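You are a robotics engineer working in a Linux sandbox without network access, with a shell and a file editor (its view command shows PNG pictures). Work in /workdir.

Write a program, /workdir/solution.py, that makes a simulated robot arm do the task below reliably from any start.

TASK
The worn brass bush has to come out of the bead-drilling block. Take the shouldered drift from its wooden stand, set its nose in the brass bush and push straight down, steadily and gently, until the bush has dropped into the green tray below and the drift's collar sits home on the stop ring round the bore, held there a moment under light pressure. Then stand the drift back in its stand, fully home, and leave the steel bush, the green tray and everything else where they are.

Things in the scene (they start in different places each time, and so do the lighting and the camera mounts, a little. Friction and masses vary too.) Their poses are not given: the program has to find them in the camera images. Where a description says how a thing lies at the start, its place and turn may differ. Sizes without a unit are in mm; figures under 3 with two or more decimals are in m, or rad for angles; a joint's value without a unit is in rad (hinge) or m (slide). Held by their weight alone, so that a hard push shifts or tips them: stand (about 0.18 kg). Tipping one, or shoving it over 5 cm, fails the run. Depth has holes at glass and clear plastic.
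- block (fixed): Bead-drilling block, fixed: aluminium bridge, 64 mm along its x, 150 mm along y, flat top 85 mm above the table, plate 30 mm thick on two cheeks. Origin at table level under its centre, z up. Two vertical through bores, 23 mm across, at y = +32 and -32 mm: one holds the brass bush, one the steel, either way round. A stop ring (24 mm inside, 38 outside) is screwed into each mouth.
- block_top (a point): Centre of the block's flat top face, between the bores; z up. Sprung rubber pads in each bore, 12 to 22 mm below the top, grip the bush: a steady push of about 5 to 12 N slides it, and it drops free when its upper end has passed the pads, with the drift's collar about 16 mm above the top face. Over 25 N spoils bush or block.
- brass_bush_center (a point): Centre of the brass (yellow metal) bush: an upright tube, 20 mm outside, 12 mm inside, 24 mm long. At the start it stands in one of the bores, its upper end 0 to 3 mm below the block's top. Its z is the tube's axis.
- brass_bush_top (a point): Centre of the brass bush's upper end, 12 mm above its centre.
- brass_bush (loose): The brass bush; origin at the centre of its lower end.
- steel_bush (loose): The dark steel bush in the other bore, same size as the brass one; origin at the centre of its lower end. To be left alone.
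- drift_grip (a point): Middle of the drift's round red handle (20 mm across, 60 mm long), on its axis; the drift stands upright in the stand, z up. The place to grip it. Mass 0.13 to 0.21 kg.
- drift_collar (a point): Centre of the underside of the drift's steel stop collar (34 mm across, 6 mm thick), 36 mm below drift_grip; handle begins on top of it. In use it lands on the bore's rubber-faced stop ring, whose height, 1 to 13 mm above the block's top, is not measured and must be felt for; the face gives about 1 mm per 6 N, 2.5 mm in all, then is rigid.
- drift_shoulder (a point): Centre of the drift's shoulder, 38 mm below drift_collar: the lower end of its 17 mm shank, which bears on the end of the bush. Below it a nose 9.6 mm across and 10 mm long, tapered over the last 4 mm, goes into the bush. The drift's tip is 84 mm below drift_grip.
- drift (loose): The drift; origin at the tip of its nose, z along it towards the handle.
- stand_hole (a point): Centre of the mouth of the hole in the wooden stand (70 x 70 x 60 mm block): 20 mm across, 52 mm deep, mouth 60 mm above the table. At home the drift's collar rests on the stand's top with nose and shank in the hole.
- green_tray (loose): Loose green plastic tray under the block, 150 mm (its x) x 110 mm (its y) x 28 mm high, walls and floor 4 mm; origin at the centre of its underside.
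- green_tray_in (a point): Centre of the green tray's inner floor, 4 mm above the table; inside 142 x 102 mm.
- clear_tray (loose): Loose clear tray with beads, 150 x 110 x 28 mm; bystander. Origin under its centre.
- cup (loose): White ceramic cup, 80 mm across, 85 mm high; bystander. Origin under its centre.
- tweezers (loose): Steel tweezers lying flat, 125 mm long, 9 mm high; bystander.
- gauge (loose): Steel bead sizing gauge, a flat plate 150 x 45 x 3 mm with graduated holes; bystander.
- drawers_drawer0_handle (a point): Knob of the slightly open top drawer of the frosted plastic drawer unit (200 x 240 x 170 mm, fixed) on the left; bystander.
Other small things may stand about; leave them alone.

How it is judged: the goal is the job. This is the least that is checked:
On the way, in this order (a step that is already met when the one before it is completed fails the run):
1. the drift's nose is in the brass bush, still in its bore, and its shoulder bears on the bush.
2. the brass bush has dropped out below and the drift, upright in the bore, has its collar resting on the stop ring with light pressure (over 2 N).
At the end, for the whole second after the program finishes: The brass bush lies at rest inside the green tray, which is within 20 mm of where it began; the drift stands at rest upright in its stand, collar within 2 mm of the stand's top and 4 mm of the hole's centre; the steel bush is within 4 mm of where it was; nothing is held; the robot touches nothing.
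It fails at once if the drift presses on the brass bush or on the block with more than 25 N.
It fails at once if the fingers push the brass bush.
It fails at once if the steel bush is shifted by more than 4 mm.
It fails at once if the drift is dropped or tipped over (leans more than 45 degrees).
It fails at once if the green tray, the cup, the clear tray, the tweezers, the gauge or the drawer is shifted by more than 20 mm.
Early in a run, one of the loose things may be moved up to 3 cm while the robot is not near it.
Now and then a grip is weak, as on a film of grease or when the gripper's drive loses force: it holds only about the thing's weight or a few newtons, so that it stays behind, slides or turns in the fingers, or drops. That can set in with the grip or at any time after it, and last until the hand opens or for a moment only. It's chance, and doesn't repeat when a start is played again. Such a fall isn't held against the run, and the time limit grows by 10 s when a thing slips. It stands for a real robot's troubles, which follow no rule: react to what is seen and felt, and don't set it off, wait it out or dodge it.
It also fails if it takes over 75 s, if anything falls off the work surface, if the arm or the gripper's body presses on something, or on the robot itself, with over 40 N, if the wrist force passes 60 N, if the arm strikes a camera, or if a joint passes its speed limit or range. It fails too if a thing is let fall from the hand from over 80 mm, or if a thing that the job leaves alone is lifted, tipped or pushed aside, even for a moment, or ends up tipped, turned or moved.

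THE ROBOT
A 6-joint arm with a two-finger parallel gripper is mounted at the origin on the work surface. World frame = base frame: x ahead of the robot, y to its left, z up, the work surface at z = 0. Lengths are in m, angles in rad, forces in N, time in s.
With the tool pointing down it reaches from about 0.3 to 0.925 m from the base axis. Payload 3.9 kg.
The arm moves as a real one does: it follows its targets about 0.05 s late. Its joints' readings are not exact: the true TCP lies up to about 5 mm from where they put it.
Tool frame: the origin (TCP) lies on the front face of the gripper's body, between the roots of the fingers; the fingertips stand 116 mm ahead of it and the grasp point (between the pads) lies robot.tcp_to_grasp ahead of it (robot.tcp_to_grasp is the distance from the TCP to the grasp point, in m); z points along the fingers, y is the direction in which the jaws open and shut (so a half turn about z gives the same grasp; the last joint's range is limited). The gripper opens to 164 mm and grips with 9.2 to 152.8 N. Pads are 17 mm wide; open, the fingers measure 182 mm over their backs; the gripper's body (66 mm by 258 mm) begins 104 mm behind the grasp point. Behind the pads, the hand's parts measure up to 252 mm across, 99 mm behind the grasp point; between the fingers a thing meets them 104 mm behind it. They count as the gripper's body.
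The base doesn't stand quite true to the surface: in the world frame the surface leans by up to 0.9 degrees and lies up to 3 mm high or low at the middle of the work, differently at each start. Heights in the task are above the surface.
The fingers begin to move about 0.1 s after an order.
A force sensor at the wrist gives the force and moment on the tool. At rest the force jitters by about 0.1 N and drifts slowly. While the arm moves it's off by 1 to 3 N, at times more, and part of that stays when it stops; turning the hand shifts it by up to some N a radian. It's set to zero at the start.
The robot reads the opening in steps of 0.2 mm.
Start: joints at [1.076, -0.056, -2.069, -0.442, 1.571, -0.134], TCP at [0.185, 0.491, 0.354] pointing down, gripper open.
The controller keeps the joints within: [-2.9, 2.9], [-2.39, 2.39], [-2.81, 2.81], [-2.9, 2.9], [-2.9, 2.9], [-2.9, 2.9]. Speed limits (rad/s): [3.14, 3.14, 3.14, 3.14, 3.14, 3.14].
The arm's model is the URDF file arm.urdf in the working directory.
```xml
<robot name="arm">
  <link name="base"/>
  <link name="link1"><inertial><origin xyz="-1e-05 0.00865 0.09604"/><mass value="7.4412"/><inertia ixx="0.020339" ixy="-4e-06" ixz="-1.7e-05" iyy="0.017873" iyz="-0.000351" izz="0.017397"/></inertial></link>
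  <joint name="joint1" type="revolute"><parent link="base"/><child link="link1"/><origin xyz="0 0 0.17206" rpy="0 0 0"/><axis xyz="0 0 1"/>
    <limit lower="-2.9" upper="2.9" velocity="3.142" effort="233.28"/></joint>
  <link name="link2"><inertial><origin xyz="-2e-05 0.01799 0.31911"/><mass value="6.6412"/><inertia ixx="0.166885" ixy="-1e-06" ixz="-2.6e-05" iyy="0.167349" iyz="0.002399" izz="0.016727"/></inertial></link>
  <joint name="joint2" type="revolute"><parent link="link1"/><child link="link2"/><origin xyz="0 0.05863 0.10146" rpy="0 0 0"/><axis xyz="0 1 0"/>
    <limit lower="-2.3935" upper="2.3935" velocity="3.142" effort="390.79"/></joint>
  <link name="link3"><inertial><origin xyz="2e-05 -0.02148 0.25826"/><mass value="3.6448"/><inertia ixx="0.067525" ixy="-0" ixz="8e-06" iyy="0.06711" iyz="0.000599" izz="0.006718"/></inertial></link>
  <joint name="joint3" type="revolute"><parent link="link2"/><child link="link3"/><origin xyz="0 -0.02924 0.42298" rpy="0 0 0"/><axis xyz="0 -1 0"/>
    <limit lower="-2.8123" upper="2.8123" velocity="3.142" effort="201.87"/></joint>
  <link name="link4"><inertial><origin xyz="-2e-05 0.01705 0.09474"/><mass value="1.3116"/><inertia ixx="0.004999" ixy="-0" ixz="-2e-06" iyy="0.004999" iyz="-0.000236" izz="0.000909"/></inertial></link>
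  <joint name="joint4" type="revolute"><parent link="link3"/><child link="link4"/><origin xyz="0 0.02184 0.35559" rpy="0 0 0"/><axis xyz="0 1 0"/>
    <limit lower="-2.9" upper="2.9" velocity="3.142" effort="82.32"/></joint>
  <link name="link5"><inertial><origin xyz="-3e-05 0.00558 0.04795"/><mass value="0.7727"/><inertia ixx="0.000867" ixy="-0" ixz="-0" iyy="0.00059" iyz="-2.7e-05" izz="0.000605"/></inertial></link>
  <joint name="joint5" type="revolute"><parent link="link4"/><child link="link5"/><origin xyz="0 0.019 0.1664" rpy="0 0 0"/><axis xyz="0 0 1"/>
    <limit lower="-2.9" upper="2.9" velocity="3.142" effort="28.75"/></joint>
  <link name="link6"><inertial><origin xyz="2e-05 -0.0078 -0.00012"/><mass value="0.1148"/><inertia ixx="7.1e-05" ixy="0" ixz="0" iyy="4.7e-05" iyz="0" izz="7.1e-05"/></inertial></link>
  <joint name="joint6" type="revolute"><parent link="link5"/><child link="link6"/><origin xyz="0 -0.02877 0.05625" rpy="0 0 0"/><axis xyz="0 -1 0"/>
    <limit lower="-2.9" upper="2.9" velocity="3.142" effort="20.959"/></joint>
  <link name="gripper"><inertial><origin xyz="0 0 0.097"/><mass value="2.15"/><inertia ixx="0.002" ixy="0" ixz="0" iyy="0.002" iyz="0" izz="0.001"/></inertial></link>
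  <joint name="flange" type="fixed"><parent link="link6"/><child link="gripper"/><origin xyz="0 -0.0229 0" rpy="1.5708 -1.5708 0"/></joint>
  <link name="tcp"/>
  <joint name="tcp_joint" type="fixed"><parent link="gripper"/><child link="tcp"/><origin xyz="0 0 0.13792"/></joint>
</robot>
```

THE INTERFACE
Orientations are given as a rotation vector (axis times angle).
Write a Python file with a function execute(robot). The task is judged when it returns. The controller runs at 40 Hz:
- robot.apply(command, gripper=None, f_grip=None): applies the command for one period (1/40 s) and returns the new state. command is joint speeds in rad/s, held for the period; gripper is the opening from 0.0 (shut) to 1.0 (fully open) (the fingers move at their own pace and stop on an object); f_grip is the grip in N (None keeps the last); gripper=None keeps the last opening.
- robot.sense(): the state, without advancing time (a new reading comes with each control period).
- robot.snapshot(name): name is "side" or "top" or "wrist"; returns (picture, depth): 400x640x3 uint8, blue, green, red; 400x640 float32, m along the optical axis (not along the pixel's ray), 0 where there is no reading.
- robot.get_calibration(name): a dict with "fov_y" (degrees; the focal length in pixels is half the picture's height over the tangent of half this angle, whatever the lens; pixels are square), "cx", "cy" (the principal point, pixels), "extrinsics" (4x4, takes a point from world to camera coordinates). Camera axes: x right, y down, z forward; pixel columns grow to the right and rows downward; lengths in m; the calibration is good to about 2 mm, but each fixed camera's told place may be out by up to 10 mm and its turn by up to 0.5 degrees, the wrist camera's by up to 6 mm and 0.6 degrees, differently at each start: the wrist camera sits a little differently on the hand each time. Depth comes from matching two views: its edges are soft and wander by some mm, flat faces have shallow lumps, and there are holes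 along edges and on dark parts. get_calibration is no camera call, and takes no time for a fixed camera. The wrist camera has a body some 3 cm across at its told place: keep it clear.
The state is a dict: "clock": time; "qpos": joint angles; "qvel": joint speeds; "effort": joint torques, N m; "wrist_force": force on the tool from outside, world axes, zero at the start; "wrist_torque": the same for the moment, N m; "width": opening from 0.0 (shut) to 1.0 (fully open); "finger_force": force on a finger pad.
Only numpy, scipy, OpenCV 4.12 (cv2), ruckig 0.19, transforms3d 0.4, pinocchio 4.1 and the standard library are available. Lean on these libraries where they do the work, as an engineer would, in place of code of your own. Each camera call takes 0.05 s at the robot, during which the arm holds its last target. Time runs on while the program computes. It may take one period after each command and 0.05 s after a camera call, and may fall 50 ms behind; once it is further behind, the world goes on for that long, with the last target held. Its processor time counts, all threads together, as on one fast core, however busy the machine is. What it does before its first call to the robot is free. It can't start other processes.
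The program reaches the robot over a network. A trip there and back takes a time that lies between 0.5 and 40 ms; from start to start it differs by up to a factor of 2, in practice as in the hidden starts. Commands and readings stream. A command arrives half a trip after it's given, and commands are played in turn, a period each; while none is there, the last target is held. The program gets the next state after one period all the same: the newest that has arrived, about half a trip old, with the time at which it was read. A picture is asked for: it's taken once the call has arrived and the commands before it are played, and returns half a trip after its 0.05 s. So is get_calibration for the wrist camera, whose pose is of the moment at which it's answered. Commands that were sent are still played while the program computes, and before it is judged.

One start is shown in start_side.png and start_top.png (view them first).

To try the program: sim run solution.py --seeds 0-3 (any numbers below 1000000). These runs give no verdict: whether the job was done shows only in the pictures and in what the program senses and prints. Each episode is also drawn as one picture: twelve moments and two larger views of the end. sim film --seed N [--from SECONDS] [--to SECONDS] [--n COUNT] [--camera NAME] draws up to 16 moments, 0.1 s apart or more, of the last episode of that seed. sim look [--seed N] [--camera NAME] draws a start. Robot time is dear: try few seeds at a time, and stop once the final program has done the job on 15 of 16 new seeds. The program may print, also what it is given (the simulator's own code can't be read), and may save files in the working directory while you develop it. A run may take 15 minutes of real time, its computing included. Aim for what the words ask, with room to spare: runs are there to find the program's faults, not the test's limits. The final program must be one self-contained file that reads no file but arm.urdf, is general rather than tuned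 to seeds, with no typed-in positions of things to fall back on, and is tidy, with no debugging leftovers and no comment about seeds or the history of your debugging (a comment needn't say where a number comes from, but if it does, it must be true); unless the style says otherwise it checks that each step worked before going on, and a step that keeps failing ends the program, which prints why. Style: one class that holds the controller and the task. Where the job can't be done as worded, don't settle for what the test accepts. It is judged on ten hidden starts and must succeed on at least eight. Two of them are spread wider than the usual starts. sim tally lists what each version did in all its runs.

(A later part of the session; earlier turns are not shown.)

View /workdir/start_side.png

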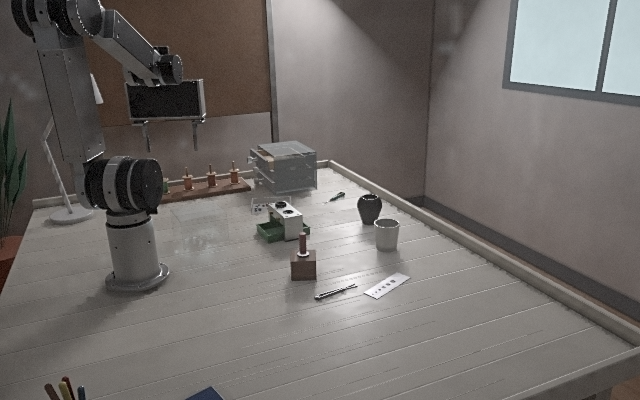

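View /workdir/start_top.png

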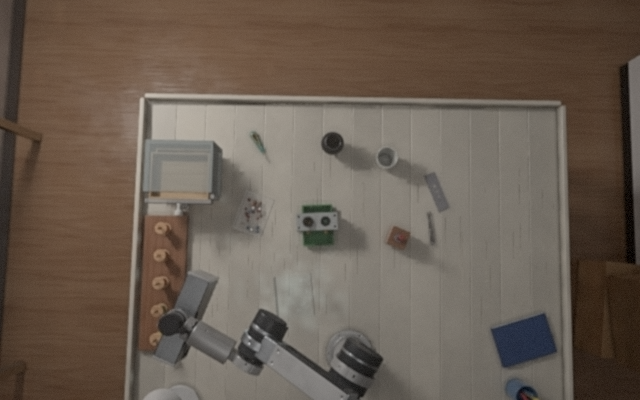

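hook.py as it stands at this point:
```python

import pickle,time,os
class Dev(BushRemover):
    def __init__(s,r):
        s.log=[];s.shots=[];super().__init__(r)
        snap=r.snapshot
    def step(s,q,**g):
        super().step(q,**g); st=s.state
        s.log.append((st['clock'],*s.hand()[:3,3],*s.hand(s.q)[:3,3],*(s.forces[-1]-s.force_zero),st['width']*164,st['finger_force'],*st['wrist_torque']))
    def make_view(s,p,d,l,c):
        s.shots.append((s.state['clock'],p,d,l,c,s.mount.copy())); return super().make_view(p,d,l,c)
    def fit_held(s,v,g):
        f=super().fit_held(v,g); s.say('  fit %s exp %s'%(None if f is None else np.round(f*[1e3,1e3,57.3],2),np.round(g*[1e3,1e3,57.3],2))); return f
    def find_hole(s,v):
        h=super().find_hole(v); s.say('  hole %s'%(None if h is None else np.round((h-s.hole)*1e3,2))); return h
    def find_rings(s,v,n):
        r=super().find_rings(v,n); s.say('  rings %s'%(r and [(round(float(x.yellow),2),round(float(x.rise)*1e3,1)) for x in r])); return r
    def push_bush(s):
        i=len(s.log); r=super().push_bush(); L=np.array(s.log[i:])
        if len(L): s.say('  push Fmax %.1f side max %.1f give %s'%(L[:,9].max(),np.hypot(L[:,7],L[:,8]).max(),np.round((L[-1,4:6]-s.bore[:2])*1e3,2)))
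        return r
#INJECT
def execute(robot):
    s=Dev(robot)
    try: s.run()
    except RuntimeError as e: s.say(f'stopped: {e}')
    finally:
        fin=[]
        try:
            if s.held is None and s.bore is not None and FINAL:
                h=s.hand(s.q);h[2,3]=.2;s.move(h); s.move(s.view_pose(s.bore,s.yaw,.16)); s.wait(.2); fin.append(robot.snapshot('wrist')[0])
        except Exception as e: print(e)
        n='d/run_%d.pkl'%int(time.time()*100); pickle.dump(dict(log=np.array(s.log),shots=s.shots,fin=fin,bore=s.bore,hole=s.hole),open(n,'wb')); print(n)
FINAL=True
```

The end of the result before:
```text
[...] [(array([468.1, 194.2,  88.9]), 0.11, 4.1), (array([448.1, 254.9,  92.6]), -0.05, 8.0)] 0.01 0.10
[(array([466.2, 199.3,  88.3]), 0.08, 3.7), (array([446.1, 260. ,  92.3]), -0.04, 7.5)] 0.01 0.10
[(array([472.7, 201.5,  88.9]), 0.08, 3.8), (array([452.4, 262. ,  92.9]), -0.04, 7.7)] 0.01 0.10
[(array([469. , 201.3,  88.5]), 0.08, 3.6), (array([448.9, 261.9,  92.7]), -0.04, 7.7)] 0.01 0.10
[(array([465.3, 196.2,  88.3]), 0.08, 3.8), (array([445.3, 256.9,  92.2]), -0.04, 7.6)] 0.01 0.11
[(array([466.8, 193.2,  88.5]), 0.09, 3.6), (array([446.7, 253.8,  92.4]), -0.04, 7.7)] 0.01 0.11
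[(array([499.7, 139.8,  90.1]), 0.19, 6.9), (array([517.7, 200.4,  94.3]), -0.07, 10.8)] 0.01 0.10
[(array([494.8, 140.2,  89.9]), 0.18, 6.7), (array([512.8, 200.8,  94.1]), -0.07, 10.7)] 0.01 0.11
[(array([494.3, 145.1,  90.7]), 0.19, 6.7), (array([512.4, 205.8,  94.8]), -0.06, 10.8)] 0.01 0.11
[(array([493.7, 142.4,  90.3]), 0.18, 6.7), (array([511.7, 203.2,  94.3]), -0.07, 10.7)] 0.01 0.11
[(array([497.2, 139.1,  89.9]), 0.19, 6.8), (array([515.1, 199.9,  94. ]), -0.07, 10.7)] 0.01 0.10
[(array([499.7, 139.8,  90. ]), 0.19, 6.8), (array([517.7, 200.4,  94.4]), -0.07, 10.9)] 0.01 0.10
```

```bash
cd /workdir; cat solution.py hook.py > dev.py; sim run dev.py --seeds 0-2
```

```text
seed 0: ran (42.08 s, 0.72 s of it while the program computed)
  peaks (forces smoothed over 0.04 s; joint_speed as a share of its limit): {'wrist_N': 9.87, 'joint_speed': 0.76}
  printed:
    [  0.0 s] block near [0.462 0.16 ], stand near [ 0.446 -0.108]
    [  2.6 s]   rings [(0.17, 4.8), (-0.05, 8.0)]
    [  4.4 s]   rings [(0.18, 4.8), (-0.05, 8.0)]
    [  6.3 s]   rings [(0.17, 4.8), (-0.05, 8.0)]
    [  6.3 s] brass bush at [0.4482 0.1251]
    [ 11.5 s]   fit [ 0.84 -0.35  1.07] exp [-0.14  0.08 -0.01]
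    [ 13.1 s]   fit [ 0.4  -0.39 -0.12] exp [ 0.84 -0.35  1.07]
    [ 14.7 s]   fit [ 0.69 -0.4   0.16] exp [ 0.84 -0.35  1.07]
    [ 23.0 s]   fit [ 0.63 -0.47  0.12] exp [ 0.84 -0.35  1.07]
    [ 26.8 s]   fit [ 0.44 -0.38  0.24] exp [ 0.84 -0.35  1.07]
    [ 26.8 s] bush out, collar held on the stop ring 3.1 mm above the block with 7.6 N
    [ 26.8 s]   push Fmax 12.3 side max 2.9 give [-1.48  0.25]
    [ 28.1 s]   fit [ 0.83 -0.38  0.56] exp [ 0.84 -0.35  1.07]
    [ 29.7 s]   fit [ 0.42 -0.46  0.14] exp [ 0.84 -0.35  1.07]
    [ 29.7 s]   hole [-0.14  0.44  1.2 ]
    [ 36.3 s]   fit [ 0.74 -0.35  1.04] exp [ 0.84 -0.35  1.07]
    [ 38.8 s] drift stands [ 0.4  0.2 -1.3] mm from the middle of its seat
    [ 38.8 s] done
    d/run_179922299892.pkl
seed 1: stopped at 61.12 s: the program stopped with an error, or used up its computing time (61.12 s, 0.95 s of it while the program computed)
  peaks (forces smoothed over 0.04 s; joint_speed as a share of its limit): {'wrist_N': 19.62, 'joint_speed': 0.73}
  printed:
    Traceback (most recent call last):
      File "/workdir/dev.py", line 724, in execute
        n='d/run_%d.pkl'%int(time.time()*100); pickle.dump(dict(log=np.array(s.log),shots=s.shots,fin=fin,bore=s.bore,hole=s.hole),open(n,'wb')); print(n)
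                                               ~~~~~~~~~~~^^^^^^^^^^^^^^^^^^^^^^^^^^^^^^^^^^^^^^^^^^^^^^^^^^^^^^^^^^^^^^^^^^^^^^^^^^^^^^^^^^^^^^
    OSError: [Errno 27] File too large
    [  0.0 s] block near [0.45  0.248], stand near [ 0.434 -0.104]
    [  2.6 s]   rings [(0.11, 4.0), (-0.05, 7.9)]
    [  4.5 s]   rings [(0.09, 3.9), (-0.04, 8.2)]
    [  6.3 s]   rings [(0.1, 4.0), (-0.04, 8.0)]
    [  6.3 s] brass bush at [0.4717 0.1972]
    [ 11.6 s]   fit [ 0.88 -0.6   0.83] exp [-0.07  0.04 -0.  ]
    [ 12.8 s] the drift has left the fingers
    [ 17.9 s]   fit [ 1.61 -0.66  0.62] exp [-0.08  0.08 -0.01]
    [ 19.0 s] the drift has left the fingers
    [ 24.1 s]   fit [ 1.87 -0.73  0.86] exp [-0.08  0.1  -0.01]
    [ 25.7 s]   fit [ 1.6  -0.78 -0.28] exp [ 1.87 -0.73  0.86]
    [ 27.5 s]   fit [ 1.59 -0.8  -0.08] exp [ 1.87 -0.73  0.86]
    [ 35.7 s]   fit [ 1.75 -0.67  0.64] exp [ 1.87 -0.73  0.86]
    [ 45.8 s] the stop ring was not felt
    [ 45.9 s]   fit [ 1.86 -0.57  0.69] exp [ 1.87 -0.73  0.86]
    [ 45.9 s]   push Fmax 13.2 side max 7.3 give [-2.79 -0.53]
    [ 50.8 s]   fit [ 0.69 -0.6   0.25] exp [-0.12  0.02 -0.  ]
    [ 53.3 s]   fit [ 0.77 -0.51  0.46] exp [ 0.69 -0.6   0.25]
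    [ 53.3 s] bush out, collar held on the stop ring 3.4 mm above the block with 8.6 N
    [ 53.3 s]   push Fmax 12.3 side max 7.1 give [-1.92 -0.7 ]
    [ 53.5 s] bumped into something
    [ 54.0 s]   fit [ 0.67 -0.57  0.25] exp [ 0.69 -0.6   0.25]
    [ 56.5 s]   fit [ 0.61 -0.68  1.03] exp [ 0.69 -0.6   0.25]
    [ 56.5 s]   hole [0.1  0.86 0.79]
    [ 59.8 s]   fit [ 1.18 -0.54  2.57] exp [ 0.69 -0.6   0.25]
    [ 59.8 s] the drift did not go home in the stand
    [ 60.3 s]   fit [ 1.29 -0.51  2.79] exp [ 0.69 -0.6   0.25]
    [ 60.5 s]   fit [ 1.08 -0.58  1.95] exp [ 0.69 -0.6   0.25]
    [ 60.5 s] the drift did not go home in the stand
    [ 61.1 s]   fit [ 1.32 -0.57  2.18] exp [ 0.69 -0.6   0.25]
    [ 61.1 s] the drift did not go home in the stand
    [ 61.1 s] stopped: too many steps had to be repeated
seed 2: ran (41.84 s, 0.77 s of it while the program computed)
  peaks (forces smoothed over 0.04 s; joint_speed as a share of its limit): {'wrist_N': 9.51, 'joint_speed': 0.74}
  printed:
    [  0.0 s] block near [0.518 0.176], stand near [ 0.558 -0.084]
    [  2.7 s]   rings [(0.19, 6.7), (-0.07, 10.8)]
    [  4.5 s]   rings [(0.18, 6.8), (-0.07, 10.8)]
    [  6.3 s]   rings [(0.19, 6.8), (-0.07, 10.8)]
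    [  6.3 s] brass bush at [0.4977 0.1431]
    [ 11.5 s]   fit [ 1.28 -0.44  1.32] exp [-0.03 -0.1   0.01]
    [ 13.2 s]   fit [ 1.04 -0.46  0.23] exp [ 1.28 -0.44  1.32]
    [ 14.8 s]   fit [ 1.37 -0.52  0.86] exp [ 1.28 -0.44  1.32]
    [ 23.0 s]   fit [ 1.53 -0.39  1.77] exp [ 1.28 -0.44  1.32]
    [ 26.6 s]   fit [ 1.28 -0.43  0.65] exp [ 1.28 -0.44  1.32]
    [ 26.6 s] bush out, collar held on the stop ring 4.8 mm above the block with 6.9 N
    [ 26.6 s]   push Fmax 9.0 side max 2.7 give [-0.99 -0.3 ]
    [ 27.9 s]   fit [ 1.47 -0.48  1.5 ] exp [ 1.28 -0.44  1.32]
    [ 29.5 s]   fit [ 1.25 -0.45  1.48] exp [ 1.28 -0.44  1.32]
    [ 29.5 s]   hole [0.03 0.55 1.47]
    [ 36.1 s]   fit [ 1.72 -0.38  2.53] exp [ 1.28 -0.44  1.32]
    [ 38.6 s] drift stands [ 0.7 -0.7 -1.5] mm from the middle of its seat
    [ 38.6 s] done
    d/run_179922299767.pkl
seed 0 drawn, picture: /workdir/pics/film_9_0.png
seed 1 drawn, picture: /workdir/pics/film_9_1.png
seed 2 drawn, picture: /workdir/pics/film_9_2.png
3 run
```

```bash
cd /workdir; sim film --seed 1 --from 11.3 --to 13.4 --n 12 --camera wrist; cat > l.py <<'E'
import pickle,sys,numpy as np
np.set_printoptions(precision=2,suppress=True,linewidth=200)
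D=pickle.load(open(sys.argv[1],'rb'));L=D['log'];a,b,n=map(float,sys.argv[2:5]);ref=D[sys.argv[5]] if len(sys.argv)>5 else D['bore']
for r in L[(L[:,0]>=a)&(L[:,0]<=b)][::int(n)]:
    print('%.2f'%r[0],'pos',(r[1:4]-np.r_[ref[:2],.121 if len(sys.argv)==5 else ref[2]+.036])*1e3,'err',(r[1:4]-r[4:7])*1e3,'F',r[7:10],'%.1f %.0f'%tuple(r[10:12]),r[12:15])
E
python3 l.py d/run_179922299892.pkl 15.3 27.5 7;  python3 l.py d/run_179922299767.pkl 31 36.6 6 hole
```

```text
picture: /workdir/pics/part_0_1.png
15.31 pos [ 0.11 -0.02 52.9 ] err [-0.03 -0.03  0.62] F [ 0.17 -0.65 -2.85] 18.9 60 [-0.03 -0.03 -0.01]
15.48 pos [ 0.31 -0.04 52.04] err [ 0.17 -0.04 -0.04] F [ 0.22 -0.48 -1.66] 18.9 60 [-0.03 -0.01 -0.  ]
15.66 pos [ 0.31 -0.03 52.04] err [ 0.17 -0.04 -0.03] F [ 0.45 -0.58 -2.01] 18.9 60 [-0.03 -0.02 -0.01]
15.83 pos [ 0.39 -0.03 51.98] err [ 0.25 -0.04  0.65] F [-0.05  0.15  0.28] 18.9 60 [-0.03 -0.02 -0.  ]
16.01 pos [ 0.33 -0.04 50.89] err [ 0.2  -0.04  0.61] F [-0.25  0.48  0.5 ] 18.9 60 [-0.01 -0.02 -0.  ]
16.18 pos [ 0.32 -0.05 49.74] err [ 0.18 -0.06  0.52] F [-0.01  0.12  0.24] 18.9 60 [-0.02 -0.02 -0.  ]
16.36 pos [ 0.28 -0.06 48.62] err [ 0.15 -0.06  0.45] F [-0.2   0.01  0.47] 18.9 60 [-0.02 -0.01  0.01]
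16.53 pos [ 0.29 -0.05 47.57] err [ 0.16 -0.05  0.44] F [-0.03  0.33  0.36] 18.9 60 [-0.02 -0.02 -0.01]
16.71 pos [ 0.27 -0.06 46.49] err [ 0.13 -0.07  0.41] F [-0.09  0.63  0.2 ] 18.9 60 [-0.01 -0.02 -0.01]
16.88 pos [ 0.27 -0.07 45.43] err [ 0.14 -0.08  0.4 ] F [0.45 0.06 0.34] 18.9 60 [-0.02 -0.03 -0.  ]
17.06 pos [ 0.28 -0.07 44.39] err [ 0.15 -0.08  0.42] F [0.25 0.02 0.6 ] 18.9 60 [-0.02 -0.03 -0.  ]
17.23 pos [ 0.29 -0.08 43.35] err [ 0.16 -0.09  0.42] F [ 0.02 -0.11  0.44] 18.9 60 [-0.02 -0.03 -0.01]
17.41 pos [ 0.28 -0.08 42.3 ] err [ 0.15 -0.09  0.42] F [ 0.14 -0.22  0.01] 18.9 60 [-0.03 -0.02  0.  ]
17.58 pos [ 0.25 -0.08 41.21] err [ 0.11 -0.09  0.39] F [-0.49 -0.1  -0.27] 18.9 60 [-0.01  0.08 -0.  ]
17.76 pos [ 0.27 -0.1  40.18] err [ 0.13 -0.11  0.4 ] F [-0.91  0.36  0.05] 18.9 60 [ 0.02  0.12 -0.01]
17.93 pos [ 0.25 -0.1  39.12] err [ 0.12 -0.11  0.39] F [-0.51  0.61  0.45] 18.9 60 [ 0.03  0.13 -0.  ]
18.11 pos [ 0.27 -0.1  38.17] err [ 0.14 -0.11  0.34] F [-0.38  0.51  0.51] 18.9 60 [ 0.05  0.15 -0.01]
18.28 pos [ 0.27 -0.1  37.3 ] err [ 0.14 -0.11  0.35] F [-0.22  0.26  0.23] 18.9 60 [0.05 0.16 0.  ]
18.46 pos [ 0.28 -0.1  36.41] err [ 0.15 -0.11  0.34] F [-0.52  0.01  0.59] 18.9 60 [ 0.04  0.16 -0.  ]
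18.63 pos [ 0.68 -0.06 35.99] err [ 0.57 -0.07  0.79] F [-2.46 -0.02  6.36] 18.9 60 [-0.07  0.8  -0.  ]
18.81 pos [ 1.06 -0.05 35.7 ] err [ 1.18 -0.06  1.37] F [-2.49 -0.01 10.41] 18.9 60 [-0.1   0.86 -0.  ]
18.98 pos [ 1.12 -0.04 35.14] err [ 1.45 -0.05  1.68] F [-1.95 -0.24 10.77] 18.9 60 [-0.06  0.72 -0.01]
19.16 pos [ 1.1  -0.08 34.4 ] err [ 1.56 -0.06  1.82] F [-1.86 -0.18 11.53] 18.9 60 [-0.06  0.61  0.  ]
19.33 pos [ 1.06 -0.06 33.57] err [ 1.63 -0.05  1.87] F [-1.9   0.07 10.87] 18.9 60 [-0.04  0.51  0.  ]
19.51 pos [ 1.   -0.08 32.74] err [ 1.68 -0.08  1.91] F [-1.34  0.08 11.54] 18.9 60 [-0.    0.46 -0.  ]
19.68 pos [ 0.97 -0.09 31.89] err [ 1.69 -0.1   1.93] F [-1.41  0.77 11.79] 18.9 60 [ 0.05  0.45 -0.  ]
19.86 pos [ 0.95 -0.08 31.04] err [ 1.72 -0.1   1.95] F [-1.3   0.1  11.47] 18.9 60 [ 0.    0.4  -0.01]
20.03 pos [ 0.93 -0.12 30.18] err [ 1.75 -0.15  1.96] F [-1.09  0.43 11.41] 18.9 60 [ 0.02  0.37 -0.01]
20.21 pos [ 0.89 -0.11 29.3 ] err [ 1.74 -0.16  1.95] F [-1.32  0.57 11.55] 18.9 60 [0.04 0.38 0.01]
20.38 pos [ 0.88 -0.12 28.45] err [ 1.77 -0.18  1.97] F [-1.24  0.07 11.78] 18.9 60 [0.03 0.41 0.  ]
20.56 pos [ 0.84 -0.13 27.57] err [ 1.75 -0.19  1.96] F [-0.54  0.22 11.04] 18.9 60 [ 0.05  0.32 -0.01]
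20.73 pos [ 0.87 -0.13 26.7 ] err [ 1.77 -0.19  1.97] F [-0.92  0.61 11.31] 18.9 60 [ 0.06  0.34 -0.01]
20.91 pos [ 0.84 -0.11 25.81] err [ 1.77 -0.18  1.95] F [-1.36  0.37 11.66] 18.9 60 [ 0.06  0.39 -0.  ]
21.08 pos [ 0.8  -0.13 24.93] err [ 1.78 -0.21  1.95] F [-1.16  0.18 11.63] 18.9 60 [0.07 0.35 0.  ]
21.26 pos [ 0.8  -0.15 24.07] err [ 1.8  -0.24  1.95] F [-0.9   0.49 11.82] 18.9 60 [0.1  0.33 0.  ]
21.43 pos [ 0.8  -0.14 23.21] err [ 1.83 -0.26  1.97] F [-1.01  0.81 11.51] 18.9 60 [ 0.1   0.31 -0.01]
21.61 pos [ 0.74 -0.14 22.32] err [ 1.83 -0.29  1.95] F [-0.94  0.84 10.94] 18.9 60 [ 0.1   0.29 -0.01]
21.78 pos [ 0.73 -0.15 21.45] err [ 1.83 -0.33  1.96] F [-0.67  1.06 11.42] 18.9 60 [ 0.1   0.27 -0.01]
21.96 pos [ 0.69 -0.16 20.54] err [ 1.81 -0.35  1.92] F [-0.73  1.05 10.85] 18.9 60 [0.13 0.25 0.  ]
22.13 pos [ 0.68 -0.16 19.66] err [ 1.81 -0.36  1.92] F [-0.91  0.56 11.06] 18.9 60 [ 0.13  0.25 -0.01]
22.31 pos [ 0.65 -0.17 18.76] err [ 1.79 -0.38  1.89] F [-0.61  0.88 10.57] 18.9 60 [0.15 0.19 0.01]
22.48 pos [ 0.64 -0.18 17.88] err [ 1.8  -0.41  1.88] F [-0.79  0.7  10.52] 18.9 60 [ 0.15  0.2  -0.01]
22.66 pos [ 0.63 -0.18 16.99] err [ 1.79 -0.42  1.87] F [-0.69  0.63 10.57] 18.9 60 [ 0.15  0.18 -0.  ]
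22.83 pos [ 0.49 -0.22 15.95] err [ 1.65 -0.46  1.71] F [-0.18  1.4   8.78] 18.9 60 [ 0.25  0.14 -0.  ]
23.07 pos [-1.04 -0.19 13.61] err [ 0.13 -0.46  0.16] F [ 0.15 -0.46  0.8 ] 18.9 60 [-0.03 -0.03 -0.  ]
23.25 pos [-1.03  0.01 13.02] err [ 0.13 -0.25  0.24] F [-0.08  0.08  0.46] 18.9 60 [-0.02 -0.03 -0.01]
23.43 pos [-1.03  0.1  12.35] err [ 0.14 -0.16  0.26] F [0.13 0.23 0.4 ] 18.9 60 [-0.02 -0.02  0.  ]
23.60 pos [-1.02  0.13 11.69] err [ 0.15 -0.13  0.3 ] F [0.31 0.07 0.28] 18.9 60 [-0.03 -0.03 -0.  ]
23.77 pos [-1.    0.13 11.  ] err [ 0.16 -0.13  0.3 ] F [-0.05  0.08  0.51] 18.9 60 [-0.02 -0.02 -0.01]
23.95 pos [-1.02  0.14 10.29] err [ 0.15 -0.12  0.29] F [0.25 0.11 0.03] 18.9 60 [-0.02 -0.01  0.  ]
24.12 pos [-1.01  0.12  9.6 ] err [ 0.16 -0.14  0.3 ] F [ 0.28  0.1  -0.12] 18.9 60 [-0.01 -0.03 -0.  ]
24.30 pos [-1.01  0.13  8.9 ] err [ 0.15 -0.13  0.3 ] F [ 0.43 -0.08  0.12] 18.9 60 [-0.02 -0.03  0.  ]
24.48 pos [-1.    0.13  8.22] err [ 0.16 -0.14  0.31] F [-0.17 -0.13  0.43] 18.9 60 [-0.02 -0.03 -0.01]
24.65 pos [-1.    0.13  7.52] err [ 0.17 -0.14  0.3 ] F [-0.32  0.38  0.59] 18.9 60 [ 0.   -0.02  0.01]
24.82 pos [-1.01  0.11  6.82] err [ 0.16 -0.15  0.29] F [-0.25  0.5   0.12] 18.9 60 [-0.01 -0.    0.  ]
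25.00 pos [-1.01  0.12  6.13] err [ 0.16 -0.14  0.29] F [-0.28  0.14  0.26] 18.9 60 [-0.02 -0.02 -0.01]
25.18 pos [-1.04  0.16  5.42] err [ 0.13 -0.1   0.28] F [-0.13  0.1   0.17] 18.9 60 [-0.02 -0.01 -0.  ]
25.35 pos [-1.02  0.2   4.73] err [ 0.14 -0.06  0.29] F [-0.43  0.27  0.18] 18.9 60 [-0.01 -0.02 -0.01]
25.52 pos [-0.99  0.22  4.07] err [ 0.18 -0.04  0.33] F [-0.67  0.09  1.7 ] 18.9 60 [-0.03  0.2  -0.  ]
25.70 pos [-0.91  0.22  3.61] err [ 0.3  -0.04  0.34] F [-2.16 -0.31  4.59] 18.9 60 [-0.09  0.54 -0.01]
25.88 pos [-0.95  0.22  3.41] err [ 0.43 -0.02  0.35] F [-1.99  0.06  5.74] 18.9 60 [-0.07  0.48  0.  ]
26.05 pos [-0.97  0.2   3.36] err [ 0.5  -0.05  0.42] F [-1.1   0.07  6.39] 18.9 60 [-0.02  0.25 -0.02]
26.23 pos [-1.02  0.21  3.25] err [ 0.46 -0.04  0.36] F [-0.57 -0.04  6.79] 18.9 60 [-0.04  0.09 -0.01]
26.40 pos [-1.04  0.21  3.21] err [ 0.44 -0.03  0.31] F [-0.71 -0.07  7.65] 18.9 60 [-0.05  0.12 -0.  ]
26.57 pos [-1.03  0.21  3.22] err [ 0.45 -0.04  0.26] F [-0.65 -0.12  7.58] 18.9 60 [-0.04  0.11 -0.01]
26.82 pos [-1.04  0.22  3.22] err [ 0.44 -0.02  0.2 ] F [-0.61 -0.15  7.62] 18.9 60 [-0.04  0.12 -0.01]
26.99 pos [-1.6   0.16  3.77] err [-0.14 -0.09 -3.22] F [2.1  0.34 2.84] 18.9 60 [ 0.08 -0.73 -0.02]
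27.17 pos [-2.72  0.05 15.02] err [-1.36 -0.19 -8.61] F [ 2.73 -1.14 -2.67] 18.9 60 [-0.4  -1.12 -0.  ]
27.34 pos [-2.58  0.2  35.79] err [-1.33 -0.03 -8.82] F [-0.1   1.2  -0.08] 18.9 60 [-0.02  0.01 -0.  ]
31.01 pos [ 0.02 -0.01 43.98] err [-0.01 -0.01  1.16] F [ 0.11 -0.76 -0.53] 18.9 60 [-0.01 -0.01  0.  ]
31.16 pos [-0.02  0.   41.81] err [-0.04  0.   -0.09] F [ 0.27 -0.34 -0.94] 18.9 60 [-0.01  0.   -0.01]
31.31 pos [ 0.04 -0.01 41.8 ] err [ 0.02 -0.01 -0.1 ] F [ 0.25 -0.3  -0.61] 18.9 60 [ 0.  0. -0.]
31.46 pos [ 0.03 -0.01 41.8 ] err [ 0.01 -0.01 -0.1 ] F [ 0.18 -0.32 -0.68] 18.9 60 [-0.  0.  0.]
31.61 pos [ 0.15 -0.05 41.7 ] err [ 0.12 -0.06  0.42] F [ 0.02 -0.07  0.04] 18.9 60 [ 0.01 -0.   -0.01]
31.76 pos [ 0.1  -0.04 40.9 ] err [ 0.07 -0.04  0.37] F [-0.01 -0.01  0.13] 18.9 60 [-0.01 -0.   -0.  ]
31.91 pos [ 0.07 -0.03 40.08] err [ 0.04 -0.03  0.3 ] F [-0.12  0.43  0.05] 18.9 60 [ 0.   -0.01 -0.01]
32.06 pos [ 0.08 -0.02 39.33] err [ 0.05 -0.02  0.31] F [-0.22  0.61 -0.01] 18.9 60 [0.   0.01 0.  ]
32.21 pos [ 0.05 -0.06 38.55] err [ 0.03 -0.06  0.28] F [-0.13  0.22 -0.05] 18.9 60 [ 0.01  0.   -0.01]
32.36 pos [ 0.06 -0.06 37.79] err [ 0.03 -0.07  0.27] F [0.16 0.31 0.19] 18.9 60 [ 0.01 -0.   -0.  ]
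32.51 pos [ 0.06 -0.06 37.05] err [ 0.03 -0.06  0.27] F [-0.49 -0.21  0.23] 18.9 60 [ 0.02 -0.    0.  ]
32.66 pos [ 0.04 -0.08 36.29] err [ 0.01 -0.09  0.26] F [-0.11 -0.24  0.16] 18.9 60 [ 0.01 -0.01 -0.  ]
32.81 pos [ 0.05 -0.08 35.54] err [ 0.02 -0.08  0.27] F [-0.05  0.05  0.04] 18.9 60 [ 0.   -0.01 -0.01]
32.96 pos [ 0.04 -0.08 34.8 ] err [ 0.01 -0.08  0.28] F [-0.39 -0.08  0.14] 18.9 60 [-0.03  0.   -0.01]
33.11 pos [ 0.11 -0.03 32.97] err [ 0.09 -0.03  1.15] F [-0.25  0.01 -0.02] 18.9 60 [ 0.   -0.   -0.01]
33.26 pos [ 0.02 -0.02 30.11] err [-0.01 -0.02  0.99] F [-0.06 -0.23  0.28] 18.9 60 [-0.    0.   -0.01]
33.41 pos [ 0.04 -0.02 27.42] err [ 0.02 -0.02  0.99] F [-0.17  0.18 -0.34] 18.9 60 [ 0.01  0.   -0.01]
33.56 pos [ 0.05 -0.04 24.74] err [ 0.03 -0.04  1.01] F [-0.24  0.13  0.26] 18.9 60 [-0.01 -0.01 -0.01]
33.71 pos [ 0.04 -0.06 22.04] err [ 0.02 -0.06  1.02] F [-0.03 -0.48  0.62] 18.9 60 [-0.01 -0.    0.  ]
33.86 pos [ 0.04 -0.05 19.35] err [ 0.02 -0.05  1.02] F [-0.61 -0.17  0.  ] 18.9 60 [ 0.    0.   -0.01]
34.01 pos [ 0.05 -0.06 16.66] err [ 0.03 -0.06  1.03] F [ 0.11 -0.23  0.18] 18.9 60 [-0.01 -0.01  0.  ]
34.16 pos [ 0.04 -0.07 13.97] err [ 0.03 -0.07  1.04] F [-0.12  0.06 -0.03] 18.9 60 [ 0.01 -0.01 -0.  ]
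34.31 pos [ 0.03 -0.08 11.24] err [ 0.02 -0.09  1.01] F [0.53 0.13 0.2 ] 18.9 60 [0.   0.01 0.  ]
34.46 pos [ 0.04 -0.05  8.56] err [ 0.03 -0.06  1.03] F [ 0.29 -0.35  0.  ] 18.9 60 [0.01 0.   0.  ]
34.61 pos [ 0.04 -0.02  5.85] err [ 0.04 -0.03  1.02] F [-0.29  0.31  0.02] 18.9 60 [-0. -0. -0.]
34.76 pos [ 0.05 -0.04  3.16] err [ 0.04 -0.05  1.03] F [-0.27  0.2  -0.01] 18.9 60 [ 0.   -0.   -0.01]
34.91 pos [-0.08 -0.    1.29] err [-0.08 -0.01 -0.01] F [-0.18 -0.34 -0.22] 18.9 60 [0.   0.01 0.  ]
35.06 pos [ 0.06 -0.04  1.04] err [ 0.06 -0.05  0.18] F [-0.26 -0.27 -0.02] 18.9 60 [ 0.    0.01 -0.  ]
35.21 pos [ 0.06 -0.03  0.6 ] err [ 0.05 -0.04  0.19] F [-0.11  0.06 -0.  ] 18.9 60 [-0.   -0.01 -0.01]
35.36 pos [ 0.05 -0.03  0.13] err [ 0.04 -0.04  0.17] F [0.04 0.07 0.01] 18.9 60 [ 0.01  0.   -0.  ]
35.51 pos [ 0.04 -0.06 -0.32] err [ 0.03 -0.07  0.17] F [-0.06 -0.11 -0.03] 18.9 60 [ 0.01  0.   -0.  ]
35.66 pos [ 0.04 -0.03 -0.78] err [ 0.04 -0.04  0.16] F [ 0.16  0.03 -0.1 ] 18.9 60 [-0.    0.   -0.01]
35.81 pos [ 0.02 -0.04 -1.25] err [ 0.01 -0.05  0.14] F [ 0.49 -0.03  0.28] 18.9 60 [-0.01  0.    0.  ]
35.96 pos [ 0.22 -0.09 -1.5 ] err [ 0.21 -0.1   0.35] F [-0.2   0.09  2.67] 18.9 60 [0.09 0.18 0.01]
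36.17 pos [ 0.49 -0.16 -1.53] err [ 0.49 -0.17  0.48] F [-0.9   0.52  6.32] 18.9 60 [0.16 0.34 0.01]
36.33 pos [ 0.1  -0.06 -2.  ] err [ 0.09 -0.07  0.01] F [-0.14  0.53  1.78] 29.4 0 [-0.    0.01 -0.01]
36.48 pos [ 0.02 -0.05 -2.11] err [ 0.02 -0.06 -0.1 ] F [-0.19  0.12  1.93] 44.8 0 [-0.    0.   -0.01]
```

View /workdir/pics/part_0_1.png

View /workdir/pics/film_9_1.png

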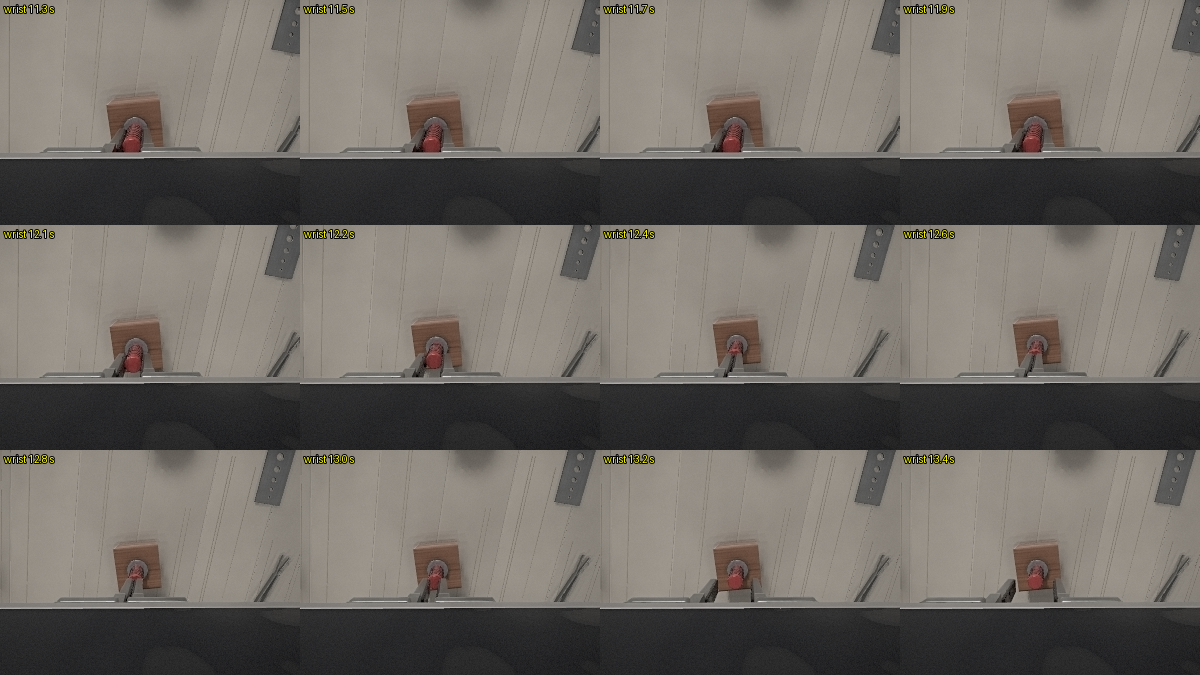

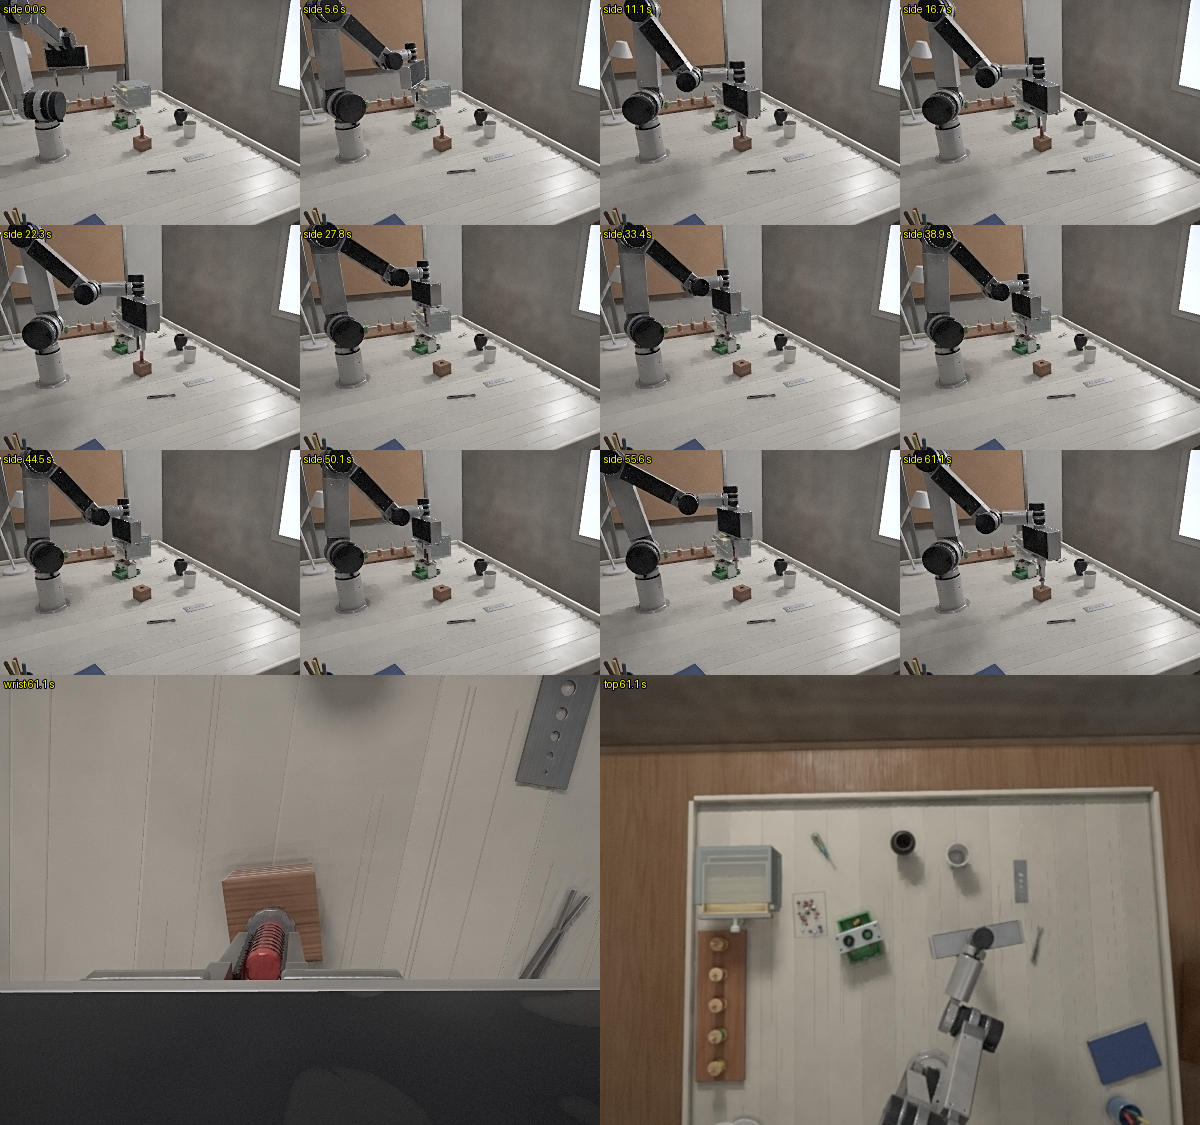

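```bash
cd /workdir; rm d/run_*; python3 - <<'E'
s=open('hook.py').read()
s=s.replace("s.shots.append((s.state['clock'],p,d,l,c,s.mount.copy()))","s.shots.append((s.state['clock'],p[:300].copy(),(d[:300]*2e4).clip(0,65535).astype(np.uint16),l,c,s.mount.copy()))").replace("shots=s.shots,","shots=s.shots[:14]+s.shots[14:][-26:],")
open('hook.py','w').write(s)
E
cat > touch.py <<'E'

def probe(s,tag,span):
    s.wait(.3); c=s.hand(s.q); R=s.pointing_down(s.yaw); out=[]
    for ax in (0,1):
        e=[]
        for sg in (1,-1):
            s.wait(.2);t0=np.mean([l[12:15] for l in s.log[-6:]],0); h=c.copy(); d=R[:,ax]*sg; tr=[]
            for i in range(int(span/.002*40)):
                h[:3,3]+=d*.002/40; s.step_to(h); f=np.cross(np.array(s.state['wrist_torque'])-t0,-UP)/.32@d
                if abs(f)>.3 and i>3: break
            e.append((s.transform(s.drift(),.078*UP)-REF(s,tag))@R[:,ax]); s.move(c,speed=.02)
        m=np.mean(e); out.append((round(m*1e3,2),round((e[0]-e[1])*1e3,2)))
        c[:3,3]+=R[:,ax]*(m-(s.transform(c@s.held,.078*UP)-REF(s,tag))@R[:,ax]); s.move(c,speed=.02)
    s.say('TOUCH %s centre,width x %s y %s'%(tag,*[tuple(map(float,o)) for o in out]))
def REF(s,t): return s.bore if t=='bush' else s.hole
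def execute(robot):
    s=Dev(robot); s.wait(DT, gripper=JAW_GAP / STROKE)
    block, stand = s.survey_table(); s.yaw = np.arctan2(block[1] + stand[1], block[0] + stand[0]); m0=s.mount.copy(); s.survey_block(block)
    D=np.linalg.inv(m0)@s.mount; print(D[:3,3]*1e3,pin.log3(D[:3,:3])*57.3)
    s.drift_place = s.transform(s.base, stand) + COLLAR * UP
    while True:
        s.pick(); s.hole=s.drift_place-COLLAR*UP; v=s.lift()
        if v: break
    h=s.find_hole(v); R=s.pointing_down(s.yaw); print('hole in tool axes',(h-s.hole)@R*1e3); s.hole=h
    s.move_drift(s.hole+(SHOULDER-.006)*UP,speed=.05,guard=3); probe(s,'hole',.004)
    s.lift(); s.carry(s.bore); s.fit_held([s.look(0) for _ in range(6)],s.held_numbers()); s.enter_bush(); probe(s,'bush',.004)
    s.push_bush()
    n='d/run_%d.pkl'%int(time.time()*100); pickle.dump(dict(log=np.array(s.log),shots=s.shots,bore=s.bore,hole=s.hole,yaw=s.yaw),open(n,'wb')); print(n)
E
cat solution.py hook.py touch.py > dev2.py; sim run dev2.py --seeds 0-3
```

```text
seed 0: ran (39.99 s, 0.91 s of it while the program computed)
  peaks (forces smoothed over 0.04 s; joint_speed as a share of its limit): {'wrist_N': 9.9, 'joint_speed': 0.76}
  printed:
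    [  0.0 s] block near [0.462 0.16 ], stand near [ 0.446 -0.108]
    [  2.7 s]   rings [(0.17, 4.7), (-0.05, 7.9)]
    [  4.6 s]   rings [(0.17, 4.9), (-0.05, 8.1)]
    [  6.4 s]   rings [(0.17, 4.8), (-0.05, 7.9)]
    [  6.4 s] brass bush at [0.4482 0.1251]
    [-2.69349656 -2.24313193 -0.49081108] [0.11644718 0.42083722 0.12111723]
    [ 11.6 s]   fit [ 0.7  -0.46  0.65] exp [-0.14  0.08 -0.01]
    [ 13.2 s]   fit [ 0.56 -0.56  0.01] exp [ 0.7  -0.46  0.65]
    [ 13.2 s]   hole [-0.01  0.23  1.34]
    hole in tool axes [-5.78711495e-05 -2.27687755e-01 -1.34449115e+00]
    [ 20.4 s] TOUCH hole centre,width x (-0.5, 3.11) y (0.41, 3.15)
    [ 21.8 s]   fit [ 0.49 -0.43  0.33] exp [ 0.7  -0.46  0.65]
    [ 23.4 s]   fit [ 0.46 -0.53  0.12] exp [ 0.7  -0.46  0.65]
    [ 23.7 s]   fit [ 0.73 -0.49  0.24] exp [-0.14  0.08 -0.01]
    [ 29.7 s] TOUCH bush centre,width x (0.05, -0.16) y (0.16, -0.07)
    [ 34.7 s]   fit [ 0.75 -0.38  0.05] exp [ 0.7  -0.46  0.65]
    [ 38.6 s]   fit [ 0.86 -0.36 -0.15] exp [ 0.7  -0.46  0.65]
    [ 38.6 s] bush out, collar held on the stop ring 3.1 mm above the block with 8.0 N
    [ 38.6 s]   push Fmax 11.9 side max 2.6 give [-1.28 -0.45]
    d/run_179922335314.pkl
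seed 1: ran (52.98 s, 1.23 s of it while the program computed)
  peaks (forces smoothed over 0.04 s; joint_speed as a share of its limit): {'wrist_N': 14.57, 'joint_speed': 0.73}
  printed:
    [  0.0 s] block near [0.45  0.248], stand near [ 0.434 -0.104]
    [  3.0 s]   rings [(0.12, 4.1), (-0.05, 7.9)]
    [  4.9 s]   rings [(0.09, 3.9), (-0.04, 8.0)]
    [  6.7 s]   rings [(0.1, 4.0), (-0.04, 7.9)]
    [  6.7 s] brass bush at [0.4716 0.1972]
    [ 3.93445999 -1.31120389 -0.28366712] [0.15829783 0.06438232 0.23072174]
    [ 11.9 s]   fit [ 0.99 -0.64  0.7 ] exp [-0.07  0.05 -0.  ]
    [ 13.0 s] the drift has left the fingers
    [ 18.1 s]   fit [ 1.62 -0.63  0.67] exp [-0.06  0.07 -0.01]
    [ 19.7 s]   fit [ 1.29 -0.75 -0.08] exp [ 1.62 -0.63  0.67]
    [ 19.7 s]   hole [ 1.9  -0.21  0.92]
    hole in tool axes [ 1.84307241  0.51086922 -0.9232018 ]
    [ 21.3 s] bumped into something
    [ 27.2 s] TOUCH hole centre,width x (0.06, 3.03) y (0.99, 3.21)
    [ 28.5 s]   fit [ 1.56 -0.76  0.21] exp [ 1.62 -0.63  0.67]
    [ 30.2 s]   fit [ 1.46 -0.71 -0.24] exp [ 1.62 -0.63  0.67]
    [ 30.7 s]   fit [ 1.5  -0.75  0.04] exp [-0.06  0.07 -0.01]
    [ 36.6 s] TOUCH bush centre,width x (-0.32, -0.07) y (0.25, -0.09)
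    [ 41.5 s]   fit [ 1.46 -0.79  0.13] exp [ 1.62 -0.63  0.67]
    [ 51.6 s] the stop ring was not felt
    [ 51.7 s]   fit [ 1.75 -0.47  0.7 ] exp [ 1.62 -0.63  0.67]
    [ 51.7 s]   push Fmax 12.7 side max 7.4 give [-1.95 -0.9 ]
    d/run_179922341602.pkl
seed 2: ran (40.26 s, 1.02 s of it while the program computed)
  peaks (forces smoothed over 0.04 s; joint_speed as a share of its limit): {'wrist_N': 9.51, 'joint_speed': 0.74}
  printed:
    [  0.0 s] block near [0.518 0.176], stand near [ 0.558 -0.084]
    [  2.9 s]   rings [(0.19, 6.8), (-0.07, 10.9)]
    [  4.7 s]   rings [(0.18, 6.8), (-0.07, 10.8)]
    [  6.5 s]   rings [(0.19, 6.9), (-0.07, 10.7)]
    [  6.5 s] brass bush at [0.4977 0.1431]
    [-0.46060501 -3.56546206 -0.8237602 ] [-0.01145388 -0.25346971 -0.09971566]
    [ 11.7 s]   fit [ 1.05 -0.52  1.07] exp [-0.06 -0.08  0.  ]
    [ 13.3 s]   fit [ 0.97 -0.47  0.99] exp [ 1.05 -0.52  1.07]
    [ 13.3 s]   hole [-0.11  1.    1.49]
    hole in tool axes [-0.02356037 -1.00708692 -1.48657   ]
    [ 20.5 s] TOUCH hole centre,width x (-0.28, 2.98) y (0.5, 3.13)
    [ 21.8 s]   fit [ 1.01 -0.49  1.35] exp [ 1.05 -0.52  1.07]
    [ 23.4 s]   fit [ 1.25 -0.5   0.15] exp [ 1.05 -0.52  1.07]
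    [ 23.8 s]   fit [ 1.   -0.51  0.85] exp [-0.06 -0.08  0.  ]
    [ 30.2 s] TOUCH bush centre,width x (0.18, -0.04) y (0.18, 0.34)
    [ 35.2 s]   fit [ 1.87 -0.33  3.97] exp [ 1.05 -0.52  1.07]
    [ 35.4 s]   fit [ 1.22 -0.44  1.45] exp [ 1.05 -0.52  1.07]
    [ 39.0 s]   fit [ 0.94 -0.49  0.38] exp [ 1.05 -0.52  1.07]
    [ 39.0 s] bush out, collar held on the stop ring 4.8 mm above the block with 6.9 N
    [ 39.0 s]   push Fmax 9.3 side max 2.6 give [-1.29 -0.09]
    d/run_179922335509.pkl
seed 3: ran (39.18 s, 0.81 s of it while the program computed)
  peaks (forces smoothed over 0.04 s; joint_speed as a share of its limit): {'wrist_N': 9.39, 'joint_speed': 0.75}
  printed:
    [  0.0 s] block near [0.578 0.04 ], stand near [ 0.638 -0.188]
    [  3.0 s]   rings [(0.18, 10.6), (-0.05, 9.1)]
    [  4.9 s]   rings [(0.18, 10.7), (-0.06, 9.2)]
    [  6.7 s]   rings [(0.17, 10.8), (-0.06, 9.2)]
    [  6.7 s] brass bush at [0.5816 0.0149]
    [-0.6869399   1.30622575  0.30797485] [0.16858581 0.23059689 0.06992969]
    [ 11.8 s]   fit [ 0.37 -0.67  0.93] exp [-0.08 -0.11  0.  ]
    [ 13.3 s]   fit [ 0.19 -0.81 -0.25] exp [ 0.37 -0.67  0.93]
    [ 13.3 s]   hole [-0.74  0.11  1.52]
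    hole in tool axes [-0.74451621 -0.02127808 -1.51861495]
    [ 20.7 s] TOUCH hole centre,width x (0.33, 3.18) y (0.08, 3.11)
    [ 22.0 s]   fit [ 0.48 -0.87 -0.09] exp [ 0.37 -0.67  0.93]
    [ 23.5 s]   fit [ 0.37 -0.86 -0.9 ] exp [ 0.37 -0.67  0.93]
    [ 23.9 s]   fit [ 0.39 -0.86 -0.38] exp [-0.08 -0.11  0.  ]
    [ 30.4 s] TOUCH bush centre,width x (0.25, 0.14) y (0.46, 0.33)
    [ 35.5 s]   fit [ 0.41 -0.83 -0.31] exp [ 0.37 -0.67  0.93]
    [ 37.9 s]   fit [ 0.56 -0.7  -0.33] exp [ 0.37 -0.67  0.93]
    [ 37.9 s] bush out, collar held on the stop ring 8.7 mm above the block with 7.2 N
    [ 37.9 s]   push Fmax 11.8 side max 2.6 give [-1.03 -0.26]
    d/run_179922335372.pkl
seed 0 drawn, picture: /workdir/pics/film_13_0.png
seed 1 drawn, picture: /workdir/pics/film_13_1.png
seed 2 drawn, picture: /workdir/pics/film_13_2.png
seed 3 drawn, picture: /workdir/pics/film_13_3.png
4 run
```

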